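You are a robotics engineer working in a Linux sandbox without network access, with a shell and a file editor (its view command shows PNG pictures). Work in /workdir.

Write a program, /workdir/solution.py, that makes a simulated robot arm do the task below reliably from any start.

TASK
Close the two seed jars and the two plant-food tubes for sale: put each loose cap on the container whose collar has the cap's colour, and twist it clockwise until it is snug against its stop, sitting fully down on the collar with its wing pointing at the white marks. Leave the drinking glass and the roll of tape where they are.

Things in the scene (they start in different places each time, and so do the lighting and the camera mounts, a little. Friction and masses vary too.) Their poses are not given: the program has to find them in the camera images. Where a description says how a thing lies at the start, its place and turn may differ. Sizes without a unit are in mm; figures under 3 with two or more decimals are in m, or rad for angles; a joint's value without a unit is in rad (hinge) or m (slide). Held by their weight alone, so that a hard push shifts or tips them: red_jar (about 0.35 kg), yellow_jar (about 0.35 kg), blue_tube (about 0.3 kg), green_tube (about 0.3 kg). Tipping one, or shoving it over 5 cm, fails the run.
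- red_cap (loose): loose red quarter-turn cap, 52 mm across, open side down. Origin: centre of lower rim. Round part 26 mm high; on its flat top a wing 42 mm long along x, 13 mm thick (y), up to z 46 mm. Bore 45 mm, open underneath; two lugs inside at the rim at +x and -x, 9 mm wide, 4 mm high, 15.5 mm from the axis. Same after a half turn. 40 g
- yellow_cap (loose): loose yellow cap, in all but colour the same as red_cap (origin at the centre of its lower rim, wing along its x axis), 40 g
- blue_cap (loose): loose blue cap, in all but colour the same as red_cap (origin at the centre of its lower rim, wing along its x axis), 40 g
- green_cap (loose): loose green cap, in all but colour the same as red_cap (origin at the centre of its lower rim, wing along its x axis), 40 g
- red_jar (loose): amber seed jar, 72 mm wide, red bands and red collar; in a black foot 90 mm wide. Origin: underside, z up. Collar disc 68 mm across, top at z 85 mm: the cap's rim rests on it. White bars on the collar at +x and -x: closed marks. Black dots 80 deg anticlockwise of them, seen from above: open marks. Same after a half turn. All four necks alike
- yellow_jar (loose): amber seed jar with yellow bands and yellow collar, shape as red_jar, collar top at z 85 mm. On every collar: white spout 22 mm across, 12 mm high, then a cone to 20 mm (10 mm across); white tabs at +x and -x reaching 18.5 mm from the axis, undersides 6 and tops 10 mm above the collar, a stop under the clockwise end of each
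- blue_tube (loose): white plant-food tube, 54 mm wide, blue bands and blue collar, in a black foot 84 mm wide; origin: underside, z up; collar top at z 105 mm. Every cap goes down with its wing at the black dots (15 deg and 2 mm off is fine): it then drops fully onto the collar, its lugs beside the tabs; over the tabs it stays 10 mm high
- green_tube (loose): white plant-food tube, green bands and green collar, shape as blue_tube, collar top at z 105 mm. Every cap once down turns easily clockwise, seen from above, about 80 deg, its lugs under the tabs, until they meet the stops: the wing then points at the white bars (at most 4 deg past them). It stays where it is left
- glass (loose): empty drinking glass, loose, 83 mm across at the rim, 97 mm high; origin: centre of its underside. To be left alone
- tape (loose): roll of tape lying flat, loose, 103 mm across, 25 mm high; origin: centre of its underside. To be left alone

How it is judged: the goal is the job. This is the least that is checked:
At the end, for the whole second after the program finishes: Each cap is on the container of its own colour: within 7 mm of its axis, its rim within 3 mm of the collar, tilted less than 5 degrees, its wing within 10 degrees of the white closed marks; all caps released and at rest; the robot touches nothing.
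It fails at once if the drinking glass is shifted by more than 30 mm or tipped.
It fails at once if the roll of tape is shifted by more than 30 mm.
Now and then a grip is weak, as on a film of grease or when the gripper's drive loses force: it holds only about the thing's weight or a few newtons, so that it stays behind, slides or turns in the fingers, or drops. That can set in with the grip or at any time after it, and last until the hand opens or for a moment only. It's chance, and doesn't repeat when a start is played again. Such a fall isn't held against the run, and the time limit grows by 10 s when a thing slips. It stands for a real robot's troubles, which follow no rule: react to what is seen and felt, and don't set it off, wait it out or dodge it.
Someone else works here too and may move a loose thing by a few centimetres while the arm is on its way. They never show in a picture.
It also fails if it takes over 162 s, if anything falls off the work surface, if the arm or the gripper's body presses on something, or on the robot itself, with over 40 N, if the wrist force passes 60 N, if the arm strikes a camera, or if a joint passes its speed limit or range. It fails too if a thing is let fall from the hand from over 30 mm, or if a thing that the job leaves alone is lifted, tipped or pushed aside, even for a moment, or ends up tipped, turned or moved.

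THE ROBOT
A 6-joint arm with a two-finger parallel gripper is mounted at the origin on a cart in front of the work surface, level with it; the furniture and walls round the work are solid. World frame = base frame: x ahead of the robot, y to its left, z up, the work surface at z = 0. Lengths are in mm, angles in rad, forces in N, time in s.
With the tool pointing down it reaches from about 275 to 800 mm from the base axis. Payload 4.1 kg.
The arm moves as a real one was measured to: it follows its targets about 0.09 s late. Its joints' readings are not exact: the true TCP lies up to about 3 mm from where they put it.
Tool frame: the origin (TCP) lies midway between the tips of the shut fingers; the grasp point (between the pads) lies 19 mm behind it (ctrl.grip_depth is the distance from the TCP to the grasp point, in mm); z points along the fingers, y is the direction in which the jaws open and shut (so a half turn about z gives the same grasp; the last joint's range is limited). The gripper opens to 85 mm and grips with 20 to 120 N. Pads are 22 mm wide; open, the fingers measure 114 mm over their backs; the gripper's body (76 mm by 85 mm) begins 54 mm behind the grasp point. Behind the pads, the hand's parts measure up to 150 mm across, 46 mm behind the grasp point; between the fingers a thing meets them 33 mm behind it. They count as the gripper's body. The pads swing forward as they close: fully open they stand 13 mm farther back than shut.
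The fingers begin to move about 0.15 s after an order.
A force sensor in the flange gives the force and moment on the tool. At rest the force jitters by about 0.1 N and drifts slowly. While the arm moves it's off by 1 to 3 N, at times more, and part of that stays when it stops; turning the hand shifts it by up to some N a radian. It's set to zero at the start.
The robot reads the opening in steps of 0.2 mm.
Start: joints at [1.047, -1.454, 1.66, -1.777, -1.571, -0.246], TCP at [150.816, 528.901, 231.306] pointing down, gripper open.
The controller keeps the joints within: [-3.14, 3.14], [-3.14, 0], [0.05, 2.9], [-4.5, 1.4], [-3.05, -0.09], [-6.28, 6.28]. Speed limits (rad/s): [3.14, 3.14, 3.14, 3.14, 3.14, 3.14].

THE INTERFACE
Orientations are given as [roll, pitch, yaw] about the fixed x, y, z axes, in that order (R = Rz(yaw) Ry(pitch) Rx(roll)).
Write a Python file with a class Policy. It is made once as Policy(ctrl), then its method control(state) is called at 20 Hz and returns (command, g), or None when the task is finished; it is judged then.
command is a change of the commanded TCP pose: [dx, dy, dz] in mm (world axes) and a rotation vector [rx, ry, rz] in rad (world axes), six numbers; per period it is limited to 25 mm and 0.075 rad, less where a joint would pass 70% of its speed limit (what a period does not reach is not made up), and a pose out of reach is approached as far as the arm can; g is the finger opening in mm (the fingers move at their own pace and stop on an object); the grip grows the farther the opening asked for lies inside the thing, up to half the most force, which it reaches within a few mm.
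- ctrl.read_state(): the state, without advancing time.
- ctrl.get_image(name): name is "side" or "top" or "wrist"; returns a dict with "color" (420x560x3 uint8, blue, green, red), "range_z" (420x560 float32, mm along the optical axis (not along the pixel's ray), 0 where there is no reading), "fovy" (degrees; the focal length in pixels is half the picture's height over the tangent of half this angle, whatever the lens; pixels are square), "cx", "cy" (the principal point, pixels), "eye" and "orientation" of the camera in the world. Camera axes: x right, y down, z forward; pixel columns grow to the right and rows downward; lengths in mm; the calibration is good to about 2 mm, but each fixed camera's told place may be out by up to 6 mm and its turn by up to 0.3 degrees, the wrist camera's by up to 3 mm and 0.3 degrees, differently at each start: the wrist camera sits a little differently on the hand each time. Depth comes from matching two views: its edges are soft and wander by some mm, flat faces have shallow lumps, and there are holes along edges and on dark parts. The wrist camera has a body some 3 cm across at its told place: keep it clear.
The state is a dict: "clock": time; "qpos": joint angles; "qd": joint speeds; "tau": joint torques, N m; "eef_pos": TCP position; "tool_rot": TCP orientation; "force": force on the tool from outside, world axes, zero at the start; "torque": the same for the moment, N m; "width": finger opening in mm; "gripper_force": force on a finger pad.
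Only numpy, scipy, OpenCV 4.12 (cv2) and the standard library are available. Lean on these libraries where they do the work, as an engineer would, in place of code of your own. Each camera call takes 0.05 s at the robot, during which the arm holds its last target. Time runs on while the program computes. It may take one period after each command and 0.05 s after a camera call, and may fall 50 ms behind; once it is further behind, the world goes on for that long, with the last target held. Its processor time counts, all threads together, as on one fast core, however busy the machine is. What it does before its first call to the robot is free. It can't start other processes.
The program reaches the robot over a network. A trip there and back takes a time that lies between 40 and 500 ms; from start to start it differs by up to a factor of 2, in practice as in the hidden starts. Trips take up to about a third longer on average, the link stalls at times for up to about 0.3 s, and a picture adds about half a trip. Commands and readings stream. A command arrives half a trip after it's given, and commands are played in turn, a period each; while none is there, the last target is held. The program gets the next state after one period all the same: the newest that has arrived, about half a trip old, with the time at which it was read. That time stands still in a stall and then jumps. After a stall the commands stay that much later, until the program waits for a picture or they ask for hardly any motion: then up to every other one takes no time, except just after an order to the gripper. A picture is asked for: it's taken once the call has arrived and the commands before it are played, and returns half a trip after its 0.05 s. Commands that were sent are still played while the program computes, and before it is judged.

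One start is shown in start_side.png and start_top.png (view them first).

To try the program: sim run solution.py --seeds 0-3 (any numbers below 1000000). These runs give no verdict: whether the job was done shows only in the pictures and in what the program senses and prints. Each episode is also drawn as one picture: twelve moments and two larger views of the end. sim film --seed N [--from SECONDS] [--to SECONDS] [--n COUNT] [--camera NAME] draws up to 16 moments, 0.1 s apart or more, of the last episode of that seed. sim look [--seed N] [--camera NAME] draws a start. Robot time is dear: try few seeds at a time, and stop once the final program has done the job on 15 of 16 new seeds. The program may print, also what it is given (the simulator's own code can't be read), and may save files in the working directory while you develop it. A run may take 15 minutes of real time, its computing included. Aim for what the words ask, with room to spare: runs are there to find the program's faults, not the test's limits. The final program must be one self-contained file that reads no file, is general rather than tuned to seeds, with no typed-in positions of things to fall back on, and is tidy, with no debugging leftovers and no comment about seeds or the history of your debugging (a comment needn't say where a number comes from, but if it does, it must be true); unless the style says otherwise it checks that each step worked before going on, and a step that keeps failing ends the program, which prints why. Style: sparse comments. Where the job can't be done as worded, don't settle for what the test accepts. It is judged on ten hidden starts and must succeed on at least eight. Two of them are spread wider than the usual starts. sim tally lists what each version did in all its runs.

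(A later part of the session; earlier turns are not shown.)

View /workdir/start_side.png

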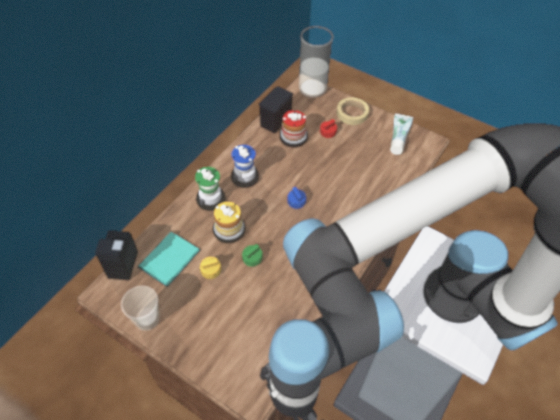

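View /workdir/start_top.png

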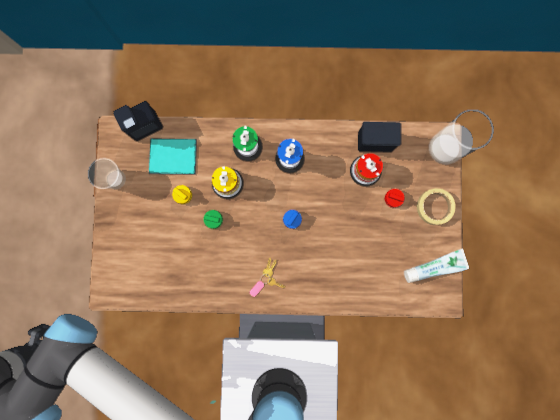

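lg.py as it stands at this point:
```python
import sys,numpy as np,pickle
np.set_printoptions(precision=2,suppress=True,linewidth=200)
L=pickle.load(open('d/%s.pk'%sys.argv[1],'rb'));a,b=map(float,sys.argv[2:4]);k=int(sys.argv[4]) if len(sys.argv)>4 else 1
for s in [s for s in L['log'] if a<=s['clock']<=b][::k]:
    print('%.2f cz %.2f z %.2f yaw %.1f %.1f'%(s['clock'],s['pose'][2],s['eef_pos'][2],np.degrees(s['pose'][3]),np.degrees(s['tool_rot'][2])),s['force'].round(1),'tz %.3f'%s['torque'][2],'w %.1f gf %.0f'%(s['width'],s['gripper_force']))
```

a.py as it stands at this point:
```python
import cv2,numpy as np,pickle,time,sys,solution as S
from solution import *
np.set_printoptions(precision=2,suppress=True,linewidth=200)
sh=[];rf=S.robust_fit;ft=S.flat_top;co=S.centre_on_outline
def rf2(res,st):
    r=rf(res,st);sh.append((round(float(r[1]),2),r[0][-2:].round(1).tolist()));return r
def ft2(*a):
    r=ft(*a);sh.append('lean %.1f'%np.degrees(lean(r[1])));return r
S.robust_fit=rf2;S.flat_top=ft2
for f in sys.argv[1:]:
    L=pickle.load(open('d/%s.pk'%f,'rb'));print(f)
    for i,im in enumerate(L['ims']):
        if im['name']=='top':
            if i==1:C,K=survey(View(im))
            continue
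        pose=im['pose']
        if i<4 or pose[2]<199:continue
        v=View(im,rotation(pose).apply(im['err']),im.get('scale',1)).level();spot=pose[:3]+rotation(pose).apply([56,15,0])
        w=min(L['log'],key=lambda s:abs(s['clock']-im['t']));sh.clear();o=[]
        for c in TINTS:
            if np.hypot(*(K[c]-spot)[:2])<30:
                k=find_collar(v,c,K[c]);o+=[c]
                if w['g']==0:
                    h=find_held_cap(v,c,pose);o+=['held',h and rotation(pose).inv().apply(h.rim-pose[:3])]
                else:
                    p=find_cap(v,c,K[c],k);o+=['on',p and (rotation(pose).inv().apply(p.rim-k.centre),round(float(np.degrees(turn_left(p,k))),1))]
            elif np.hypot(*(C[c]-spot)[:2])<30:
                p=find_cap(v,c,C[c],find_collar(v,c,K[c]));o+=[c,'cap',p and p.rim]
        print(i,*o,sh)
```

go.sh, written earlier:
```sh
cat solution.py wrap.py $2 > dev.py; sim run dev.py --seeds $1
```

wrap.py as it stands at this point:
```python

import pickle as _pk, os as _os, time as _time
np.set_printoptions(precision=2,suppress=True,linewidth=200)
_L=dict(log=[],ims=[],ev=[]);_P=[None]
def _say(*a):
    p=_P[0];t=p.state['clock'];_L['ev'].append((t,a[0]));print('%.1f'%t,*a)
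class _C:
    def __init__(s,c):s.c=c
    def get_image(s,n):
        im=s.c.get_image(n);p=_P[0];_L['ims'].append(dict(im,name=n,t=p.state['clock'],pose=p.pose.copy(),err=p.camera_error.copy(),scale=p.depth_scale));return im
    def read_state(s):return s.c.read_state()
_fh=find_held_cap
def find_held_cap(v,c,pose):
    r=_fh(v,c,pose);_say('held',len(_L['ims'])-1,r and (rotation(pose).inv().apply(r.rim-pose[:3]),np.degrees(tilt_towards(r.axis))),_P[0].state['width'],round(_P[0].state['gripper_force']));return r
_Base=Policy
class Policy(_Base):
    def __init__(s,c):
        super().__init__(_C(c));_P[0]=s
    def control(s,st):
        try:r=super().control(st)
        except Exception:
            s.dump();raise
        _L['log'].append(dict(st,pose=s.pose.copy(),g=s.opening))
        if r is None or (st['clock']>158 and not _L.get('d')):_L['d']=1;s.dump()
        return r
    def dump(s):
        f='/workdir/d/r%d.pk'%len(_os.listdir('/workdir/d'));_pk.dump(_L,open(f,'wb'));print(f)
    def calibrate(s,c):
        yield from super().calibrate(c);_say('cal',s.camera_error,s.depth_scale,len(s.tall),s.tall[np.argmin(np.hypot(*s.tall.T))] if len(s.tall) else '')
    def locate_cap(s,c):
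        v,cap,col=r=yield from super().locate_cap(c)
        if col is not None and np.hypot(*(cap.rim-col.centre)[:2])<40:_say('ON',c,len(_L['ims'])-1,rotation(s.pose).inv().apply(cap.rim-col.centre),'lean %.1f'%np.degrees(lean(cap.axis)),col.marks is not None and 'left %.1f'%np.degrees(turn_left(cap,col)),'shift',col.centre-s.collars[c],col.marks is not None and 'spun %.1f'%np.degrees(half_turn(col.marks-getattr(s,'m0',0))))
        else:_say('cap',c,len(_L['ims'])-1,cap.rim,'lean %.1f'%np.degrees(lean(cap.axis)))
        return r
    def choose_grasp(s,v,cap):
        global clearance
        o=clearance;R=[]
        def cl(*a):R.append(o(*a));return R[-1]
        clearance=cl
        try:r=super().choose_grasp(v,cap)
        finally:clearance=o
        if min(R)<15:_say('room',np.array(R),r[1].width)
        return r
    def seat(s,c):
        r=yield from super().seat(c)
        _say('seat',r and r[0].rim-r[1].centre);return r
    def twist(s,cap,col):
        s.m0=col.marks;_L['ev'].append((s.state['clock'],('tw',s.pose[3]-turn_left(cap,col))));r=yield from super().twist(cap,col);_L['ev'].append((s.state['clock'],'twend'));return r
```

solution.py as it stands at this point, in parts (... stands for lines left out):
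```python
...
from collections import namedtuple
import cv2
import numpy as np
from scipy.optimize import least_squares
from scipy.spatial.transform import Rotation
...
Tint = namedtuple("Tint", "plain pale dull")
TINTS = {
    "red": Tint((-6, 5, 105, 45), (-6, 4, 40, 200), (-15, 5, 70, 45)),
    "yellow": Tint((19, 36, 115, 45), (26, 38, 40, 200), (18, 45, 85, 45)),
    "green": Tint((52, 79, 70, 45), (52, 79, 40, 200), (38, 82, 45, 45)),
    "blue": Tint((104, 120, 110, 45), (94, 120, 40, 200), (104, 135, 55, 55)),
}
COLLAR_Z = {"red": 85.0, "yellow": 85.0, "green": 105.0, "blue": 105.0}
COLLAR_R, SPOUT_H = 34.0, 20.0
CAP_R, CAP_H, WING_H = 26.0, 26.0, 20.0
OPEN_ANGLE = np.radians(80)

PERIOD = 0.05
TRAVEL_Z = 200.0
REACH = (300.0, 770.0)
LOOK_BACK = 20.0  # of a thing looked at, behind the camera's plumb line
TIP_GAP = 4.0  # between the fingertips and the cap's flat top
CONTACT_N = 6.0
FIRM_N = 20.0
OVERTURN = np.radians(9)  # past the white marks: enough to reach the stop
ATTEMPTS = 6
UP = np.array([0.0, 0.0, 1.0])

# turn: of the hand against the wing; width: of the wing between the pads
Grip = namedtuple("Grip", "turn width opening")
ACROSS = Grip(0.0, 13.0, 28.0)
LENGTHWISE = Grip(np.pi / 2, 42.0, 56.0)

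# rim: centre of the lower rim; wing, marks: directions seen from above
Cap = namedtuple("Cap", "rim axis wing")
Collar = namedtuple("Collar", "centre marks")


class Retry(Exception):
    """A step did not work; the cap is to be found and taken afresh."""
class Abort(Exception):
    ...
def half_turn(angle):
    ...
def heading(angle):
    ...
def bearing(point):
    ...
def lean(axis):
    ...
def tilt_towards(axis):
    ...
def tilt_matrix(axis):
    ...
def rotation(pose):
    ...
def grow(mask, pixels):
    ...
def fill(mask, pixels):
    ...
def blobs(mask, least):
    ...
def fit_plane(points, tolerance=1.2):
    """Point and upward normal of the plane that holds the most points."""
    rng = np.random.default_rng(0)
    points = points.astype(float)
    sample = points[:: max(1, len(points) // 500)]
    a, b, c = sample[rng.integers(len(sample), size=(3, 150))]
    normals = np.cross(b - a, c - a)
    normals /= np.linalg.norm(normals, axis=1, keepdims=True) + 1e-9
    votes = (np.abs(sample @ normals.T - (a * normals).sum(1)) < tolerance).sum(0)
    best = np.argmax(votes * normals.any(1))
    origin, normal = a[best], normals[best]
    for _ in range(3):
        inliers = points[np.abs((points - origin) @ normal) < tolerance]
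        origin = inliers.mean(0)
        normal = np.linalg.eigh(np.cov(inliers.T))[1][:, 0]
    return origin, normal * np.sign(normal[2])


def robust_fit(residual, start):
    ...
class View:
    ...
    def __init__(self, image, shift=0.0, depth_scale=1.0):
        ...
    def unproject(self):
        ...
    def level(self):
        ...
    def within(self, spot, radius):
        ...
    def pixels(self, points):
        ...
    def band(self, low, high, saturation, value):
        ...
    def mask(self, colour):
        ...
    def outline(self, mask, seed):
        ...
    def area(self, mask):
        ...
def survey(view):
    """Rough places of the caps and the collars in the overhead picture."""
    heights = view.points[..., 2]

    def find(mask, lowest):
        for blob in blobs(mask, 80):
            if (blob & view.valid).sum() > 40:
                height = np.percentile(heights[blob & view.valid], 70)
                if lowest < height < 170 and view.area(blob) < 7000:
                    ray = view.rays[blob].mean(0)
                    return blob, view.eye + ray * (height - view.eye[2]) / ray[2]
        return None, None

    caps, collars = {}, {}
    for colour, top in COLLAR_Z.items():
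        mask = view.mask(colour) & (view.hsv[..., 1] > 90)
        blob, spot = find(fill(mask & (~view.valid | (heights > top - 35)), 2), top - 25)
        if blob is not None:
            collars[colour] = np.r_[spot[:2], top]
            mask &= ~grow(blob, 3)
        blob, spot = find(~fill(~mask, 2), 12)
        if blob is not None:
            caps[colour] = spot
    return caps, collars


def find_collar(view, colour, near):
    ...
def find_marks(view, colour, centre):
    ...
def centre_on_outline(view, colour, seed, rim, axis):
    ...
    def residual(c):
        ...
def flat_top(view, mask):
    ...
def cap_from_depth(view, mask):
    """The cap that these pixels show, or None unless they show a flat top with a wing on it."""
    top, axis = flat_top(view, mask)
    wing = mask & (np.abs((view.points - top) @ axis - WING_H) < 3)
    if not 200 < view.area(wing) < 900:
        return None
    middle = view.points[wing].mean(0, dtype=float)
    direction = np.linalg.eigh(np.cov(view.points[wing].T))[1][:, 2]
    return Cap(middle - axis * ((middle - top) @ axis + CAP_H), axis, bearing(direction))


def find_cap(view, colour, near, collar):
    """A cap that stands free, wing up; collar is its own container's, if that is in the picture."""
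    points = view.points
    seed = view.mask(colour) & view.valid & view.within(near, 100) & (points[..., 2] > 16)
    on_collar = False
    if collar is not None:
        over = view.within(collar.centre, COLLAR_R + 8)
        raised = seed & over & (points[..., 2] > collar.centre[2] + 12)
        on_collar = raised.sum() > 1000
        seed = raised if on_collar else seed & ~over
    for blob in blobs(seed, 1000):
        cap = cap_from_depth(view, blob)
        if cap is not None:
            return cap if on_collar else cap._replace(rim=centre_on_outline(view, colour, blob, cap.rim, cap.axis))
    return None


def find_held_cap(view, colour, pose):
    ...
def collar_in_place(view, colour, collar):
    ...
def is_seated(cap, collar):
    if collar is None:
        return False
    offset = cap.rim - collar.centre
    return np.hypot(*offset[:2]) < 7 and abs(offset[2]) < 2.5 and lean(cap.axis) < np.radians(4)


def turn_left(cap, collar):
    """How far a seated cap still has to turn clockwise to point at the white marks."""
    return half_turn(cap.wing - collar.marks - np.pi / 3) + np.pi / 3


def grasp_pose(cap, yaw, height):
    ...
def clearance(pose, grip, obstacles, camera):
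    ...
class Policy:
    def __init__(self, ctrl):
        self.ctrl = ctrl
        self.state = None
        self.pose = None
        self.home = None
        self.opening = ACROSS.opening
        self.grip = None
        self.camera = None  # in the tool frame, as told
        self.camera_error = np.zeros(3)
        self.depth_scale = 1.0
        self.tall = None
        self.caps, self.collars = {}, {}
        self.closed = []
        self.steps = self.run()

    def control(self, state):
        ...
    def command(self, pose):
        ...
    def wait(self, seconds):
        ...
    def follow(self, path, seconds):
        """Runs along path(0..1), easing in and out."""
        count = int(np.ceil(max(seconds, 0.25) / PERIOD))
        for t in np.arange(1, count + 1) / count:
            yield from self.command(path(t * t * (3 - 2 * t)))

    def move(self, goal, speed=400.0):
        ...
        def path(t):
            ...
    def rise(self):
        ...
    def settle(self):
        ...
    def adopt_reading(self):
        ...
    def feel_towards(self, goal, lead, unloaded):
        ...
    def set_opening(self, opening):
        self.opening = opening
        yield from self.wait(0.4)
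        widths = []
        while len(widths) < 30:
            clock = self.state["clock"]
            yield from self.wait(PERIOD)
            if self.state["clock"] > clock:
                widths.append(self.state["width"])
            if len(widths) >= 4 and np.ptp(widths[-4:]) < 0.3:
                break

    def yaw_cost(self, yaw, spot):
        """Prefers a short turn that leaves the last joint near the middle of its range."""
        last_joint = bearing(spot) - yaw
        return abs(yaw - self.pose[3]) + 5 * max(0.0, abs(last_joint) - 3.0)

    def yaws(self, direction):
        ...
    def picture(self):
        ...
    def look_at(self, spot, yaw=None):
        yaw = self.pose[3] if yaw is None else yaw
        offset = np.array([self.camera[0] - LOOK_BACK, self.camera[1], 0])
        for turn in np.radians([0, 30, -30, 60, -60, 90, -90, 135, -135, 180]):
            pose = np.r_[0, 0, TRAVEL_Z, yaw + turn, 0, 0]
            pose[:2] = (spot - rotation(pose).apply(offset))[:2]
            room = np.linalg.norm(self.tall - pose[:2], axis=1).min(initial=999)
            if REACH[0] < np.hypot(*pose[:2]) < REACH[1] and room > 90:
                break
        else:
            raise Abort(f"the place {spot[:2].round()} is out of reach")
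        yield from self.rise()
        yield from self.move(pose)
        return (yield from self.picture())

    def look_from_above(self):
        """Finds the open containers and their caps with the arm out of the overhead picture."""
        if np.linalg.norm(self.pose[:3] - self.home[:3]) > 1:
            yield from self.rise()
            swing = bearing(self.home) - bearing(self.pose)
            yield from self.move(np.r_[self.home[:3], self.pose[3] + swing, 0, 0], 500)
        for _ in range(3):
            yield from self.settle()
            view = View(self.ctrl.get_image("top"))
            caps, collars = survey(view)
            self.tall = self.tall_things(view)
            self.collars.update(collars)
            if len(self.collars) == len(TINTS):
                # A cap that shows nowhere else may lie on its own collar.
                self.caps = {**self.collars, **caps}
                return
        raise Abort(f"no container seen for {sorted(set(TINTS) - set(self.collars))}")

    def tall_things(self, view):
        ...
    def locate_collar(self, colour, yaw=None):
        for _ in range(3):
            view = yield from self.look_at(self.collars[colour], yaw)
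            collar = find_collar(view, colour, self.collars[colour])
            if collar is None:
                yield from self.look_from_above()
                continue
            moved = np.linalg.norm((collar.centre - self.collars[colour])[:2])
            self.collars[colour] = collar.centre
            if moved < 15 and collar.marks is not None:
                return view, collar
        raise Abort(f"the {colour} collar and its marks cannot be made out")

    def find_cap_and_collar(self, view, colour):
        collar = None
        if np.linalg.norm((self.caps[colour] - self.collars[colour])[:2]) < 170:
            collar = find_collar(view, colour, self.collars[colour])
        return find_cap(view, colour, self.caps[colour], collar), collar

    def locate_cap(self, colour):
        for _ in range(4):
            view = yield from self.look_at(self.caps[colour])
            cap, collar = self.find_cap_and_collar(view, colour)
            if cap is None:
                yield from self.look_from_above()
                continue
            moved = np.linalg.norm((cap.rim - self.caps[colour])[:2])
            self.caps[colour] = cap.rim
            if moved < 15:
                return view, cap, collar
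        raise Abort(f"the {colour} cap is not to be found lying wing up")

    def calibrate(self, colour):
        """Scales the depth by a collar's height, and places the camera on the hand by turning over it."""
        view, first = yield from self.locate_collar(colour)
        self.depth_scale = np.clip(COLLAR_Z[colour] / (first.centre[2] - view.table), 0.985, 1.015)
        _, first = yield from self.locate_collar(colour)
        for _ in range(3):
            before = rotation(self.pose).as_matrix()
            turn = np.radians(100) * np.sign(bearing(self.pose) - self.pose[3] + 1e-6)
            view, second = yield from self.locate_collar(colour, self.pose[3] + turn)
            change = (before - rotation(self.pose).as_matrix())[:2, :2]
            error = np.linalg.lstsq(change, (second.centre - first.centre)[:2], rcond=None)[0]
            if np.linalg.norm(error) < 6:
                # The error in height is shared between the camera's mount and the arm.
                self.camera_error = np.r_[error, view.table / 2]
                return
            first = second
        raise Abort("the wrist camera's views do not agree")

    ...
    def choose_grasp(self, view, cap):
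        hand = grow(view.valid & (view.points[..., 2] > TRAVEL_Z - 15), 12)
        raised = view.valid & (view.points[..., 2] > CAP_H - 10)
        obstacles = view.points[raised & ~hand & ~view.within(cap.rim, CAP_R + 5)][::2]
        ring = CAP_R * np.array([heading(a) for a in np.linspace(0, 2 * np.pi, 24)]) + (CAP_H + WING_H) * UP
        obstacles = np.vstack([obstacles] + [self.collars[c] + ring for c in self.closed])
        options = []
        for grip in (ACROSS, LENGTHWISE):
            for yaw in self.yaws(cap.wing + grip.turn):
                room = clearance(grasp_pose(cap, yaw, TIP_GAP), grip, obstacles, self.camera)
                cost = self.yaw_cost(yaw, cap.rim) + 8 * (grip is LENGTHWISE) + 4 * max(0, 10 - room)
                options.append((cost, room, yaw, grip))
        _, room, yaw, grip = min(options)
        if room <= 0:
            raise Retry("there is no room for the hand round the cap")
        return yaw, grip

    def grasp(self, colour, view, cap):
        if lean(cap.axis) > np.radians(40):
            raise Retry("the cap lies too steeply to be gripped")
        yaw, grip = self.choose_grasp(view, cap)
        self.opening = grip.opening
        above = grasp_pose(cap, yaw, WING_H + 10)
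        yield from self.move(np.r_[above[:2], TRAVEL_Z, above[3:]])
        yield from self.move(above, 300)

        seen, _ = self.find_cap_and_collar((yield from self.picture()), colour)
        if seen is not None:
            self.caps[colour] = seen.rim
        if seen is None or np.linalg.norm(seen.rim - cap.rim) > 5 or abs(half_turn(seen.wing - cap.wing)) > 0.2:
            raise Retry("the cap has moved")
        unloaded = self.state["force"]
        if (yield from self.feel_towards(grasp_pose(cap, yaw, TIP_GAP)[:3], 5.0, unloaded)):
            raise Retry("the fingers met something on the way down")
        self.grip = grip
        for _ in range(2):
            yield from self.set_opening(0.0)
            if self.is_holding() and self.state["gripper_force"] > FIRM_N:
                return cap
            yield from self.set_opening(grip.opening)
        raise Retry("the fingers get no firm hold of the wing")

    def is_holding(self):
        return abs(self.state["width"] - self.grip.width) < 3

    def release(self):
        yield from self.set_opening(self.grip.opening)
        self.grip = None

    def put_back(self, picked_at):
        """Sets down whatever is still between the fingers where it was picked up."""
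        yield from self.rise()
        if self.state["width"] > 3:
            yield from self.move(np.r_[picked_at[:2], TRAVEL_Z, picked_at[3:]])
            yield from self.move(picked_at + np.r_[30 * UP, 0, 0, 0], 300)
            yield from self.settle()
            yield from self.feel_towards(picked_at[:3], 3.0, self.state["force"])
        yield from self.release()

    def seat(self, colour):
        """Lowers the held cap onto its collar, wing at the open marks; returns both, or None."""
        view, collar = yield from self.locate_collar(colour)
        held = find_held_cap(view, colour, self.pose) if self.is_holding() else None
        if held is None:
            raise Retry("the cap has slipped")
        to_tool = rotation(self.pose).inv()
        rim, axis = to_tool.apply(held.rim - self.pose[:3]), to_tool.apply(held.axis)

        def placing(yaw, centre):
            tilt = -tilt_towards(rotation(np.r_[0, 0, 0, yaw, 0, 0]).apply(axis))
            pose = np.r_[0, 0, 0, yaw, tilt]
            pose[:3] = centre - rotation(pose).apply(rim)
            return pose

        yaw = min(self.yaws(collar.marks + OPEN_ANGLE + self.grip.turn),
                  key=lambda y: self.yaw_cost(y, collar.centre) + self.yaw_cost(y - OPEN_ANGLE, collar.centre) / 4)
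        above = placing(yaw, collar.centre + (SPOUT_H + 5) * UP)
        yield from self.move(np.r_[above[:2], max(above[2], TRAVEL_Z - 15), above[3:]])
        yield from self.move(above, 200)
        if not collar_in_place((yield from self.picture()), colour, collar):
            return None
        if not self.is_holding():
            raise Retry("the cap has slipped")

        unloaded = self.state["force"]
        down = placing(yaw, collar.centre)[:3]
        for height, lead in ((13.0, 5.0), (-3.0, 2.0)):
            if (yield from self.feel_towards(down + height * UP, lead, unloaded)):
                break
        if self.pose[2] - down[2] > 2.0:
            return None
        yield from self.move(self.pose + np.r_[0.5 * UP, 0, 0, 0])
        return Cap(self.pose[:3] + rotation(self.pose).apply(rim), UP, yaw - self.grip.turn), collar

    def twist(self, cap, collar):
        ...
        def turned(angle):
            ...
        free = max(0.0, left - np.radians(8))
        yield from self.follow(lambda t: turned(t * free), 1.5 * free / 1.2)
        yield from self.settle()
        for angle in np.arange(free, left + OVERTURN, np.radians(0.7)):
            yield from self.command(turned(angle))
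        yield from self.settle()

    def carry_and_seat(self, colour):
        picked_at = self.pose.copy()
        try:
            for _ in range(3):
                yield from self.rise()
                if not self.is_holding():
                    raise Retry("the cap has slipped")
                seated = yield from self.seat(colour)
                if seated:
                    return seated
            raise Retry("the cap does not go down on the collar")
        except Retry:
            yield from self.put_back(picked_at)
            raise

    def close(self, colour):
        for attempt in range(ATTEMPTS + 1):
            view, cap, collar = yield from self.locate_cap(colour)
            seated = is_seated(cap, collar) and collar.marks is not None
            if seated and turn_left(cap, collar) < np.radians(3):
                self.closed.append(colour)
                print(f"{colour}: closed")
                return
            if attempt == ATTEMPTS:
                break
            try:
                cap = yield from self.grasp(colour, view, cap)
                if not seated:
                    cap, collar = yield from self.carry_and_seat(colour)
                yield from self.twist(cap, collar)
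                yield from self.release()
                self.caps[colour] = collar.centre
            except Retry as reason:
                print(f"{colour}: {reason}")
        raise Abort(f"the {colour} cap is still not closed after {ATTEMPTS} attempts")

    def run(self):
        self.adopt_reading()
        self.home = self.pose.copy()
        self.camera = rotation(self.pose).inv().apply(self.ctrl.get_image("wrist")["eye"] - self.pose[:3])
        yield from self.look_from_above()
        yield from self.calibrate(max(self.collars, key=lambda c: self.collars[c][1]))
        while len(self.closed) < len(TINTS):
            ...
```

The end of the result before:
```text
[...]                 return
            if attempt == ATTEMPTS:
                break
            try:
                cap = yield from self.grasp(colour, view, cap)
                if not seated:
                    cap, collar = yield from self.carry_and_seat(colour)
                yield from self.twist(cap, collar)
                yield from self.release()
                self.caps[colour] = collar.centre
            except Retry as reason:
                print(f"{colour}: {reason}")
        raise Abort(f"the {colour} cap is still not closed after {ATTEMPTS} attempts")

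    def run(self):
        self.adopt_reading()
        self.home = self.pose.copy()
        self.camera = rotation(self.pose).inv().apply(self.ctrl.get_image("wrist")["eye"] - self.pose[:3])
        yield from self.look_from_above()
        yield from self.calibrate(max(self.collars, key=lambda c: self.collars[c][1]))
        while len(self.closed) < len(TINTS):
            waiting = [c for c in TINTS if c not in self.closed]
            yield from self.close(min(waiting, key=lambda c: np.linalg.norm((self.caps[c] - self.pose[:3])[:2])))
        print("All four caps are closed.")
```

```bash
cd /workdir; python3 lg.py r11 32.2 33.6; echo; python3 lg.py r8 16.6 17.6;echo; python3 lg.py r16 85.6 86.8
```

```text
32.20 cz 31.75 z 31.73 yaw 126.6 126.6 [ 4.1 -0.3 -0.1] tz 0.065 w 55.9 gf 0
32.26 cz 31.75 z 31.72 yaw 126.6 126.6 [ 3.9 -0.1 -0.3] tz 0.055 w 54.6 gf 0
32.31 cz 31.75 z 31.74 yaw 126.6 126.6 [ 4.2 -0.4 -0.3] tz 0.085 w 47.8 gf 0
32.36 cz 31.75 z 31.80 yaw 126.6 126.6 [-4.2  2.1 27.5] tz 0.061 w 40.6 gf 45
32.41 cz 31.75 z 32.14 yaw 126.6 126.6 [ 3.7 -0.4  5.9] tz 0.066 w 40.1 gf 60
32.46 cz 31.75 z 32.12 yaw 126.6 126.6 [ 3.5 -0.3  5.5] tz 0.060 w 40.1 gf 60
32.51 cz 31.75 z 32.12 yaw 126.6 126.6 [ 3.3 -0.1  5.7] tz 0.051 w 40.1 gf 60
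32.55 cz 31.75 z 32.14 yaw 126.6 126.6 [ 3.5 -0.4  5.7] tz 0.060 w 40.1 gf 60
32.61 cz 33.43 z 32.12 yaw 126.6 126.6 [ 3.4 -0.2  5.8] tz 0.055 w 40.1 gf 60
32.66 cz 38.19 z 32.13 yaw 126.6 126.6 [ 3.3 -0.3  5.7] tz 0.069 w 40.1 gf 60
32.71 cz 45.62 z 32.13 yaw 126.6 126.6 [ 3.5 -0.1  5.9] tz 0.057 w 40.1 gf 60
32.76 cz 55.31 z 32.31 yaw 126.6 126.6 [ 4.1 -0.8 -0.9] tz 0.070 w 40.1 gf 60
32.81 cz 66.85 z 33.69 yaw 126.6 126.6 [ 3.9 -1.2 -2. ] tz 0.064 w 40.1 gf 60
32.86 cz 79.83 z 37.65 yaw 126.6 126.6 [ 3.5 -0.5 -3.1] tz 0.063 w 40.1 gf 60
32.90 cz 93.84 z 42.97 yaw 126.6 126.6 [ 3.9 -0.6 -1.9] tz 0.062 w 40.1 gf 60
32.96 cz 108.46 z 53.27 yaw 126.6 126.6 [ 3.6 -0.4 -1.6] tz 0.054 w 40.1 gf 60
33.01 cz 123.29 z 64.24 yaw 126.6 126.6 [ 3.5 -0.  -1.5] tz 0.059 w 40.1 gf 60
33.05 cz 137.91 z 74.61 yaw 126.6 126.6 [ 4.7  0.  -0.8] tz 0.062 w 40.1 gf 60
33.10 cz 151.92 z 88.12 yaw 126.6 126.6 [ 4.2  0.4 -1. ] tz 0.074 w 40.1 gf 60
33.15 cz 164.90 z 102.43 yaw 126.6 126.6 [ 5.   0.5 -1. ] tz 0.079 w 40.1 gf 60
33.21 cz 176.44 z 119.54 yaw 126.6 126.6 [ 4.  -0.2 -0.9] tz 0.064 w 40.1 gf 60
33.26 cz 186.13 z 134.18 yaw 126.6 126.6 [ 3.8 -0.2 -1.3] tz 0.064 w 40.1 gf 60
33.31 cz 193.56 z 148.27 yaw 126.6 126.6 [4.1 0.1 0. ] tz 0.070 w 40.1 gf 60
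33.35 cz 198.32 z 159.32 yaw 126.6 126.6 [3.6 0.2 0.2] tz 0.055 w 40.1 gf 60
33.41 cz 200.00 z 173.25 yaw 126.6 126.6 [ 3.6  0.5 -0.2] tz 0.075 w 40.1 gf 60
33.46 cz 200.00 z 183.31 yaw 126.6 126.6 [ 4.3 -0.  -0.2] tz 0.080 w 40.1 gf 60
33.51 cz 200.00 z 191.22 yaw 126.6 126.6 [ 3.9 -0.2  0.7] tz 0.055 w 40.1 gf 60
33.56 cz 200.00 z 196.53 yaw 126.6 126.6 [ 3.7 -0.1  1.2] tz 0.065 w 40.1 gf 60

16.62 cz 115.78 z 117.78 yaw -101.7 -101.7 [ 5.2  3.5 -0.1] tz -0.067 w 11.4 gf 61
16.68 cz 115.30 z 117.30 yaw -101.7 -101.7 [4.8 3.2 0.2] tz -0.066 w 11.4 gf 61
16.72 cz 114.91 z 116.91 yaw -101.7 -101.7 [ 4.9  3.8 -0.1] tz -0.066 w 11.4 gf 61
16.77 cz 114.41 z 116.38 yaw -101.7 -101.7 [ 4.8  3.6 -0.1] tz -0.053 w 11.4 gf 61
16.82 cz 113.91 z 115.91 yaw -101.7 -101.7 [4.6 3.4 0. ] tz -0.073 w 11.4 gf 61
16.86 cz 113.70 z 115.70 yaw -101.7 -101.7 [3.2 3.2 5.5] tz -0.078 w 11.4 gf 61
16.93 cz 115.61 z 115.61 yaw -101.7 -101.7 [-0.9  3.  14.2] tz -0.085 w 11.4 gf 63
16.97 cz 115.66 z 115.54 yaw -101.7 -101.7 [-2.5  3.  18.8] tz -0.062 w 11.4 gf 63
17.02 cz 115.78 z 115.49 yaw -101.7 -101.7 [-5.3  2.8 24.8] tz -0.085 w 11.4 gf 64
17.07 cz 115.93 z 115.57 yaw -101.7 -101.7 [-1.   3.1 15.7] tz -0.060 w 11.4 gf 63
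17.12 cz 116.05 z 115.75 yaw -101.7 -101.7 [4.4 3.5 0.5] tz -0.047 w 11.4 gf 61
17.17 cz 116.11 z 115.77 yaw -101.7 -101.7 [4.1 3.5 0.3] tz -0.066 w 11.4 gf 61
17.23 cz 116.11 z 115.82 yaw -101.9 -101.7 [ 4.2  3.2 -0.3] tz -0.060 w 11.4 gf 61
17.27 cz 116.11 z 115.91 yaw -102.5 -101.7 [4.2 3.  0. ] tz -0.058 w 11.4 gf 61
17.31 cz 116.11 z 115.97 yaw -103.4 -101.7 [ 4.1  3.2 -0.2] tz -0.048 w 11.4 gf 61
17.38 cz 116.11 z 116.08 yaw -104.8 -101.7 [4.3 3.7 0. ] tz -0.079 w 11.4 gf 61
17.43 cz 116.11 z 116.10 yaw -106.4 -101.9 [ 4.4  3.4 -0.3] tz -0.060 w 11.4 gf 61
17.48 cz 116.11 z 116.09 yaw -108.3 -102.4 [ 5.1  3.4 -0.3] tz -0.070 w 11.4 gf 61
17.52 cz 116.11 z 116.09 yaw -110.5 -103.2 [ 4.8  4.2 -0.4] tz -0.061 w 11.4 gf 61
17.57 cz 116.11 z 116.08 yaw -112.9 -104.1 [ 4.7  3.9 -0. ] tz -0.064 w 11.4 gf 61

85.63 cz 46.62 z 49.62 yaw -8.6 -8.6 [ 1.1  1.  -0.2] tz -0.007 w 8.7 gf 59
85.68 cz 45.91 z 48.91 yaw -8.6 -8.6 [ 1.5  1.2 -0.4] tz -0.012 w 8.7 gf 59
85.74 cz 45.16 z 48.10 yaw -8.6 -8.6 [ 1.7  1.4 -0.4] tz -0.008 w 8.7 gf 59
85.79 cz 44.45 z 47.45 yaw -8.6 -8.6 [ 1.3  1.9 -0.6] tz -0.030 w 8.7 gf 59
85.84 cz 43.76 z 46.76 yaw -8.6 -8.6 [ 1.4  1.1 -0.5] tz -0.016 w 8.7 gf 59
85.89 cz 43.05 z 46.05 yaw -8.6 -8.6 [ 1.6  1.3 -0.7] tz 0.004 w 8.7 gf 59
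85.95 cz 42.30 z 45.21 yaw -8.6 -8.6 [ 1.5  1.3 -0.6] tz -0.014 w 8.7 gf 59
85.99 cz 44.65 z 44.65 yaw -8.6 -8.6 [-0.7  1.8  9.9] tz 0.010 w 8.7 gf 60
86.04 cz 44.65 z 44.39 yaw -8.6 -8.6 [-3.5  1.9 21.7] tz 0.013 w 8.7 gf 63
86.09 cz 44.65 z 44.16 yaw -8.6 -8.6 [-6.4  2.3 33.7] tz -0.006 w 8.7 gf 66
86.14 cz 44.65 z 44.29 yaw -8.6 -8.6 [-2.3  1.8 19.8] tz 0.001 w 8.7 gf 66
86.19 cz 44.65 z 44.68 yaw -8.6 -8.6 [1.9 1.2 2.2] tz 0.004 w 8.7 gf 61
86.24 cz 44.65 z 44.76 yaw -8.6 -8.6 [1.7 1.2 1.1] tz 0.010 w 8.7 gf 59
86.29 cz 44.65 z 44.74 yaw -8.6 -8.6 [1.8 1.4 0. ] tz 0.001 w 10.2 gf 31
86.34 cz 44.65 z 44.71 yaw -8.6 -8.6 [1.7 1.5 0.6] tz -0.002 w 17.0 gf 0
86.39 cz 44.65 z 44.67 yaw -8.6 -8.6 [1.7 1.4 0.6] tz -0.000 w 24.5 gf 0
86.45 cz 44.65 z 44.66 yaw -8.6 -8.6 [1.5 1.2 0.5] tz 0.008 w 27.9 gf 0
86.49 cz 44.65 z 44.66 yaw -8.6 -8.6 [1.8 1.3 0.4] tz -0.014 w 28.1 gf 0
86.54 cz 44.65 z 44.66 yaw -8.6 -8.6 [1.6 1.5 0.4] tz 0.000 w 28.1 gf 0
86.59 cz 44.65 z 44.66 yaw -8.6 -8.6 [1.7 1.6 0.5] tz 0.001 w 28.1 gf 0
86.64 cz 46.39 z 44.65 yaw -8.6 -8.6 [1.6 1.4 0.5] tz 0.003 w 28.1 gf 0
86.69 cz 51.33 z 44.65 yaw -8.6 -8.6 [1.6 1.3 0.3] tz -0.005 w 28.1 gf 0
86.74 cz 58.99 z 44.67 yaw -8.6 -8.6 [1.7 1.5 0.5] tz 0.012 w 28.1 gf 0
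86.79 cz 68.92 z 44.93 yaw -8.6 -8.6 [ 2.   1.4 -0.1] tz 0.011 w 28.1 gf 0
```

```bash
cd /workdir; python3 - <<'E'
s=open('solution.py').read()
def R(a,b):
    global s
    assert s.count(a)==1,a
    s=s.replace(a,b)
def B(a,b,new):
    global s
    i=s.index(a);j=s.index(b,i);s=s[:i]+new+s[j:]
R("TIP_GAP = 4.0  # between the fingertips and the cap's flat top\n","LEAD = 2.5  # of the command over the arm near a contact; it bounds the force\n")
B("# turn: of the hand","# rim: centre",'''# turn: of the hand against the wing; width: of the wing between the pads; gap: from the fingertips
# to the cap's flat top. The first is the usual grip, the others are for caps with close neighbours.
Grip = namedtuple("Grip", "turn width opening gap cost")
GRIPS = (
    Grip(0.0, 13.0, 28.0, 4.0, 0),
    Grip(np.pi / 2, 42.0, 56.0, 4.0, 8),
    Grip(0.0, 13.0, 21.0, 8.0, 16),
    Grip(np.pi / 2, 42.0, 50.0, 7.0, 24),
)

''')
R("self.opening = ACROSS.opening\n        self.grip = None\n","self.grip = GRIPS[0]\n        self.opening = self.grip.opening\n        self.carrying = False\n")
R('''        for t in np.arange(1, count + 1) / count:
''','''        for t in np.arange(1, count + 1) / count:
            self.check_hold()
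''')
R('''        self.opening = opening
        yield from self.wait(0.4)
''','''        while self.opening > max(opening, self.grip.width - 4):
            self.opening -= 2.0
            yield from self.wait(PERIOD)
        self.opening = opening
        yield from self.wait(0.35)
''')
B("    def yaw_cost","    def yaws",'''    def yaw_cost(self, yaw, spot, wanted):
        """Prefers a yaw near the wanted one that leaves the last joint near the middle of its range."""
        return abs(yaw - wanted) + 5 * max(0.0, abs(bearing(spot) - yaw) - 3.0)

''')
B("        for turn in np.radians([0, 30","        return (yield from self.picture())",'''        poses = []
        for turn in np.radians(np.arange(-180, 181, 20)):
            pose = np.r_[0, 0, TRAVEL_Z, yaw + turn, 0, 0]
            pose[:2] = (spot - rotation(pose).apply(offset))[:2]
            room = np.linalg.norm(self.tall - pose[:2], axis=1).min(initial=999)
            if REACH[0] < np.hypot(*pose[:2]) < REACH[1] and room > 90:
                poses.append(pose)
        if not poses:
            raise Abort(f"the place {spot[:2].round()} is out of reach")
        yield from self.rise()
        yield from self.move(min(poses, key=lambda p: self.yaw_cost(p[3], p, yaw)))
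''')
R('''            if moved < 15 and collar.marks is not None:
                return view, collar
''','''            if collar.marks is None:
                yaw = self.pose[3] + 0.7
            elif moved < 15:
                return view, collar
''')
R('''        for _ in range(3):
            view = yield from self.look_at(self.collars''','''        for _ in range(4):
            view = yield from self.look_at(self.collars''')
B("    def locate_cap","    def calibrate",'''    def locate_cap(self, colour):
        """The view, the cap, and its collar if the cap sits fully down on that, else None."""
        yaw = None
        for _ in range(4):
            view = yield from self.look_at(self.caps[colour], yaw)
            cap, collar = self.find_cap_and_collar(view, colour)
            if cap is None:
                yield from self.look_from_above()
                continue
            moved = np.linalg.norm((cap.rim - self.caps[colour])[:2])
            self.caps[colour] = cap.rim
            seated = is_seated(cap, collar)
            if seated and collar.marks is None:
                yaw = self.pose[3] + 0.7
            elif moved < 15:
                return view, cap, collar if seated else None
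        raise Abort(f"the {colour} cap is not to be found standing wing up; it may have fallen over")

''')
B("        for grip in (ACROSS, LENGTHWISE)","        _, room, yaw",'''        for grip in GRIPS:
            for yaw in self.yaws(cap.wing + grip.turn):
                room = clearance(grasp_pose(cap, yaw, grip.gap), grip, obstacles, self.camera)
                cost = self.yaw_cost(yaw, cap.rim, self.pose[3]) + grip.cost + 6 * max(0, 10 - room)
                options.append((cost, room, yaw, grip))
''')
R('''        self.opening = grip.opening
        above =''','''        self.grip, self.opening = grip, grip.opening
        above =''')
R("grasp_pose(cap, yaw, TIP_GAP)[:3], 5.0, unloaded","grasp_pose(cap, yaw, grip.gap)[:3], LEAD, unloaded")
R('''        self.grip = grip
        for _ in range(2):''','''        for _ in range(2):''')
R('''                return cap
            yield from self.set_opening(grip.opening)''','''                return
            yield from self.release()''')
R('''    def release(self):
        yield from self.set_opening(self.grip.opening)
        self.grip = None
''','''    def check_hold(self):
        if self.carrying and not self.is_holding():
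            raise Retry("the cap has slipped")

    def release(self):
        yield from self.set_opening(self.grip.opening)
''')
R("picked_at[:3], 3.0, self","picked_at[:3], LEAD, self")
R('''        held = find_held_cap(view, colour, self.pose) if self.is_holding() else None
        if held is None:
            raise Retry("the cap has slipped")
''','''        held = find_held_cap(view, colour, self.pose)
        if held is None:
            raise Retry("the cap is not seen straight between the fingers")
''')
R('''        yaw = min(self.yaws(collar.marks + OPEN_ANGLE + self.grip.turn),
                  key=lambda y: self.yaw_cost(y, collar.centre) + self.yaw_cost(y - OPEN_ANGLE, collar.centre) / 4)
''','''        yaw = min(self.yaws(collar.marks + OPEN_ANGLE + self.grip.turn),
                  key=lambda y: sum(self.yaw_cost(y - a, collar.centre, self.pose[3] - a) for a in (0, OPEN_ANGLE)))
''')
R('''        if not self.is_holding():
            raise Retry("the cap has slipped")

        unloaded''','''        self.check_hold()

        unloaded''')
R("((13.0, 5.0), (-3.0, 2.0))","((2.0, LEAD), (-3.0, LEAD / 2))")
B("    def carry_and_seat","    def run(",'''    def carry_and_seat(self, colour):
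        picked_at = self.pose.copy()
        self.carrying = True
        try:
            for _ in range(3):
                seated = yield from self.seat(colour)
                if seated:
                    self.carrying = False
                    return seated
            raise Retry("the cap does not go down on the collar")
        except Retry:
            self.carrying = False
            last_held = self.state["eef_pos"]
            if not (yield from self.put_back(picked_at)):
                self.caps[colour] = last_held
            raise

    def close(self, colour):
        for attempt in range(ATTEMPTS + 1):
            view, cap, collar = yield from self.locate_cap(colour)
            if collar is not None and turn_left(cap, collar) < np.radians(2):
                self.closed.append(colour)
                print(f"{colour}: closed")
                return
            if attempt == ATTEMPTS:
                break
            try:
                yield from self.grasp(colour, view, cap)
                if collar is None:
                    cap, collar = yield from self.carry_and_seat(colour)
                yield from self.twist(cap, collar)
                yield from self.release()
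                self.caps[colour] = self.collars[colour] = collar.centre
            except Retry as reason:
                print(f"{colour}: {reason}")
        raise Abort(f"the {colour} cap is still not closed after {ATTEMPTS} attempts")

''')
R('''        """Sets down whatever is still between the fingers where it was picked up."""
        yield from self.rise()
        if self.state["width"] > 3:
''','''        """Sets the cap down where it was picked up; False if the fingers were empty."""
        yield from self.wait(0.3)
        yield from self.rise()
        held = self.state["width"] > 3
        if held:
''')
R('''self.state["force"])
        yield from self.release()
''','''self.state["force"])
        yield from self.release()
        return held
''')
R("return half_turn(cap.wing - collar.marks - np.pi / 3) + np.pi / 3","return (cap.wing - collar.marks + np.radians(10)) % np.pi - np.radians(10)")
R("np.hypot(*offset[:2]) < 7 and","np.hypot(*offset[:2]) < 8 and")
R('''                if lowest < height < 170 and view.area(blob) < 7000:
                    ray = view.rays[blob].mean(0)
                    return blob, view.eye + ray * (height - view.eye[2]) / ray[2]
''','''                ray = view.rays[blob].mean(0)
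                spot = view.eye + ray * (height - view.eye[2]) / ray[2]
                if lowest < height < 170 and view.area(blob) < 7000 and 200 < np.hypot(*spot[:2]) < 850:
                    return blob, spot
''')
R('''    wing = mask & (np.abs((view.points - top) @ axis - WING_H) < 3)
    if not 200 < view.area(wing) < 900:''','''    rise = (view.points - top) @ axis
    wing = mask & (np.abs(rise - WING_H) < 3)
    if view.area(mask & (np.abs(rise) < 1.5)) < 500 or not 200 < view.area(wing) < 900:''')
open('solution.py','w').write(s)
w=open('wrap.py').read()
w=w.replace("if min(R)<15:_say('room',np.array(R),r[1].width)","if r[1].cost or max(R[:3])<15:_say('room',np.array(R).round(),r[1])")
open('wrap.py','w').write(w)
E
python3 a.py r2 r5 r6 r7 r8 r9 r10 r11 r12 r13 r14 r15 r16 | grep None; sed -i 's/s.n<3/s.n<2/' drop.py
cat > force.py <<'E'
GRIPS=(GRIPS[2]._replace(cost=0),GRIPS[3]._replace(cost=0))
E
sh go.sh 14-15 drop.py; sh go.sh 16 force.py
```

```text
4 yellow on None [(0.84, [54.6, 33.4])]
4 yellow on None [(0.85, [120.4, 33.4]), 'lean 0.0']
4 red on None [(0.89, [159.7, 33.4])]
4 green on None [(0.86, [74.6, 33.2]), 'lean 0.0']
4 yellow on None [(0.92, [90.8, 33.4])]
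4 yellow on None [(0.84, [194.4, 33.4])]
4 green on None [(0.86, [45.4, 33.2])]
7 blue on None [(0.85, [-341.3, 33.2])]
8 blue cap None ['lean 25.3']
4 green on None [(0.84, [124.5, 33.2])]
9 yellow cap None [(0.79, [23.0, 33.9])]
4 yellow on None [(0.86, [134.8, 33.4])]
7 yellow on None [(0.85, [135.0, 33.4])]
17 blue cap None []
seed 14: ran (117.32 s, 0.24 s of it while the program computed)
  peaks (forces smoothed over 0.04 s; joint_speed as a share of its limit): {'wrist_N': 14.9, 'joint_speed': 0.47}
  printed:
    6.3 cal [ 0.58 -0.21  2.22] 1.00281537490233 69 [ 662.   -428.63]
    7.8 cap green 5 [444.52 172.34   1.82] lean 0.0
    15.8 DROP [444.46 172.3   76.85]
    green: the cap has slipped
    24.4 cap green 8 [504.66 181.79   1.92] lean 0.0
    31.8 held 10 (array([-0.11,  0.96, 30.93]), array([0., 0.])) 11.39 59
    36.5 seat [ 0.13 -0.    0.06]
    42.7 ON green 12 [ 0.16  0.29 -0.19] lean 0.0 left -1.1 shift [-0.22 -1.52 -0.13] spun -6.7
    green: closed
    44.5 cap red 13 [393.56 338.04   1.72] lean 0.0
    53.7 held 15 (array([ 0.08,  0.69, 30.28]), array([0., 0.])) 11.39 59
    55.2 DROP [539.06 -11.98 179.79]
    red: the cap has slipped
    58.2 cap red 17 [539.97  -9.28  92.34] lean 12.0
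    64.5 held 19 (array([-1.55,  0.73, 30.68]), array([0., 0.])) 11.39 59
    69.0 seat [ 0.07 -0.05  0.32]
    74.3 ON red 21 [ 0.82 -0.21 -0.2 ] lean 0.0 left -0.9 shift [ 0.14 -0.64 -0.22] spun -6.9
    red: closed
    75.3 cap blue 22 [458.76 -96.15   1.72] lean 0.0
    83.3 held 24 (array([-0.33,  0.36, 30.88]), array([0., 0.])) 11.39 59
    89.0 seat [ 0.15 -0.03  0.12]
    94.2 ON blue 26 [ 0.13 -0.15 -0.17] lean 0.0 left -1.2 shift [-0.09 -0.26 -0.1 ] spun -6.4
    blue: closed
    96.0 cap yellow 27 [ 520.22 -253.98    1.82] lean 0.0
    104.5 held 29 (array([ 0.88,  0.76, 30.39]), array([0., 0.])) 11.39 59
    110.5 seat [ 0.04 -0.05  0.29]
    115.7 ON yellow 31 [-0.15 -0.11 -0.22] lean 0.0 left -2.4 shift [ 0.07  0.07 -0.08] spun -6.7
    yellow: closed
    All four caps are closed.
    /workdir/d/r18.pk
seed 15: ran (81.99 s, 0.05 s of it while the program computed)
  peaks (forces smoothed over 0.04 s; joint_speed as a share of its limit): {'wrist_N': 11.26, 'joint_speed': 0.48}
  printed:
    6.2 cal [-1.76  3.16  2.48] 0.9969669023099136 178 [ 658.83 -419.65]
    7.5 cap blue 5 [507.87 162.66   2.36] lean 0.0
    15.0 DROP [507.7  162.63  68.73]
    blue: the cap has slipped
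    18.1 cap blue 8 [543.27 161.07   2.18] lean 0.0
    18.1 room [ 8.  8.  8.  0.  0.  0. 13. 13. 13.  0.  0.  0.] Grip(turn=0.0, width=13.0, opening=28.0, gap=4.0, cost=0)
    26.7 held 10 (array([-0.3 ,  0.91, 30.31]), array([0., 0.])) 11.39 59
    31.7 seat [ 0.11 -0.09  0.3 ]
    37.4 ON blue 12 [ 1.23  0.34 -0.2 ] lean 0.0 left -1.3 shift [-0.65 -0.8  -0.25] spun -6.9
    blue: closed
    38.8 cap yellow 13 [ 394.77 -303.93    2.23] lean 0.0
    47.6 DROP [ 395.92 -303.11  199.91]
    yellow: the cap has slipped
    Stopped: the yellow cap is not to be found standing wing up; it may have fallen over
    /workdir/d/r17.pk
seed 14 drawn, picture: /workdir/pics/film_19_14.png
seed 15 drawn, picture: /workdir/pics/film_19_15.png
2 run
seed 16: ran (89.03 s, 0.23 s of it while the program computed)
  peaks (forces smoothed over 0.04 s; joint_speed as a share of its limit): {'wrist_N': 13.92, 'joint_speed': 0.51}; upsets: ['red_cap was moved 20 mm at 2.3 s']
  printed:
    6.3 cal [0.51 1.5  2.63] 0.9993752219121403 90 [ 659.04 -436.48]
    8.5 cap red 6 [531.8  144.42   2.47] lean 0.0
    15.7 held 8 (array([ 0.35,  0.72, 33.82]), array([0., 0.])) 39.78 60
    20.4 seat [ 0.16 -0.07  0.34]
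    25.7 ON red 10 [ 0.24 -0.16 -0.14] lean 0.0 left -0.5 shift [ 0.09 -0.05 -0.26] spun -7.6
    red: closed
    26.9 cap yellow 11 [ 479.09 -186.76    2.26] lean 0.0
    35.4 held 13 (array([ 0.86,  0.83, 33.71]), array([0., 0.])) 39.78 60
    41.3 seat [ 0.13 -0.12  0.37]
    46.9 ON yellow 15 [ 0.35 -0.67 -0.05] lean 0.0 left -1.9 shift [ 0.02  0.38 -0.02] spun -6.6
    yellow: closed
    48.1 cap green 16 [ 394.22 -243.21    2.43] lean 0.0
    56.0 held 18 (array([ 0.83,  0.86, 34.21]), array([0., 0.])) 39.78 60
    62.3 seat [ 0.17 -0.06  0.35]
    67.5 ON green 20 [ 0.15 -0.78 -0.05] lean 0.0 left -0.2 shift [-0.27  0.56  0.08] spun -7.8
    green: closed
    70.0 cap blue 21 [391.99 209.47   2.31] lean 0.0
    77.4 held 23 (array([ 0.6 ,  0.83, 33.93]), array([0., 0.])) 39.78 60
    82.3 seat [0.19 0.03 0.28]
    87.5 ON blue 25 [ 0.01 -0.84 -0.24] lean 0.0 left 0.1 shift [-0.11 -0.14 -0.32] spun -6.5
    blue: closed
    All four caps are closed.
    /workdir/d/r19.pk
seed 16 drawn, picture: /workdir/pics/film_20_16.png
1 run
Traceback (most recent call last):
  File "/workdir/a.py", line 26, in <module>
    p=find_cap(v,c,K[c],k);o+=['on',p and (rotation(pose).inv().apply(p.rim-k.centre),round(float(np.degrees(turn_left(p,k))),1))]
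                                                                                                             ~~~~~~~~~^^^^^
  File "/workdir/solution.py", line 347, in turn_left
    return (cap.wing - collar.marks + np.radians(10)) % np.pi - np.radians(10)
            ~~~~~~~~~^~~~~~~~~~~~~~
TypeError: unsupported operand type(s) for -: 'float' and 'NoneType'
```

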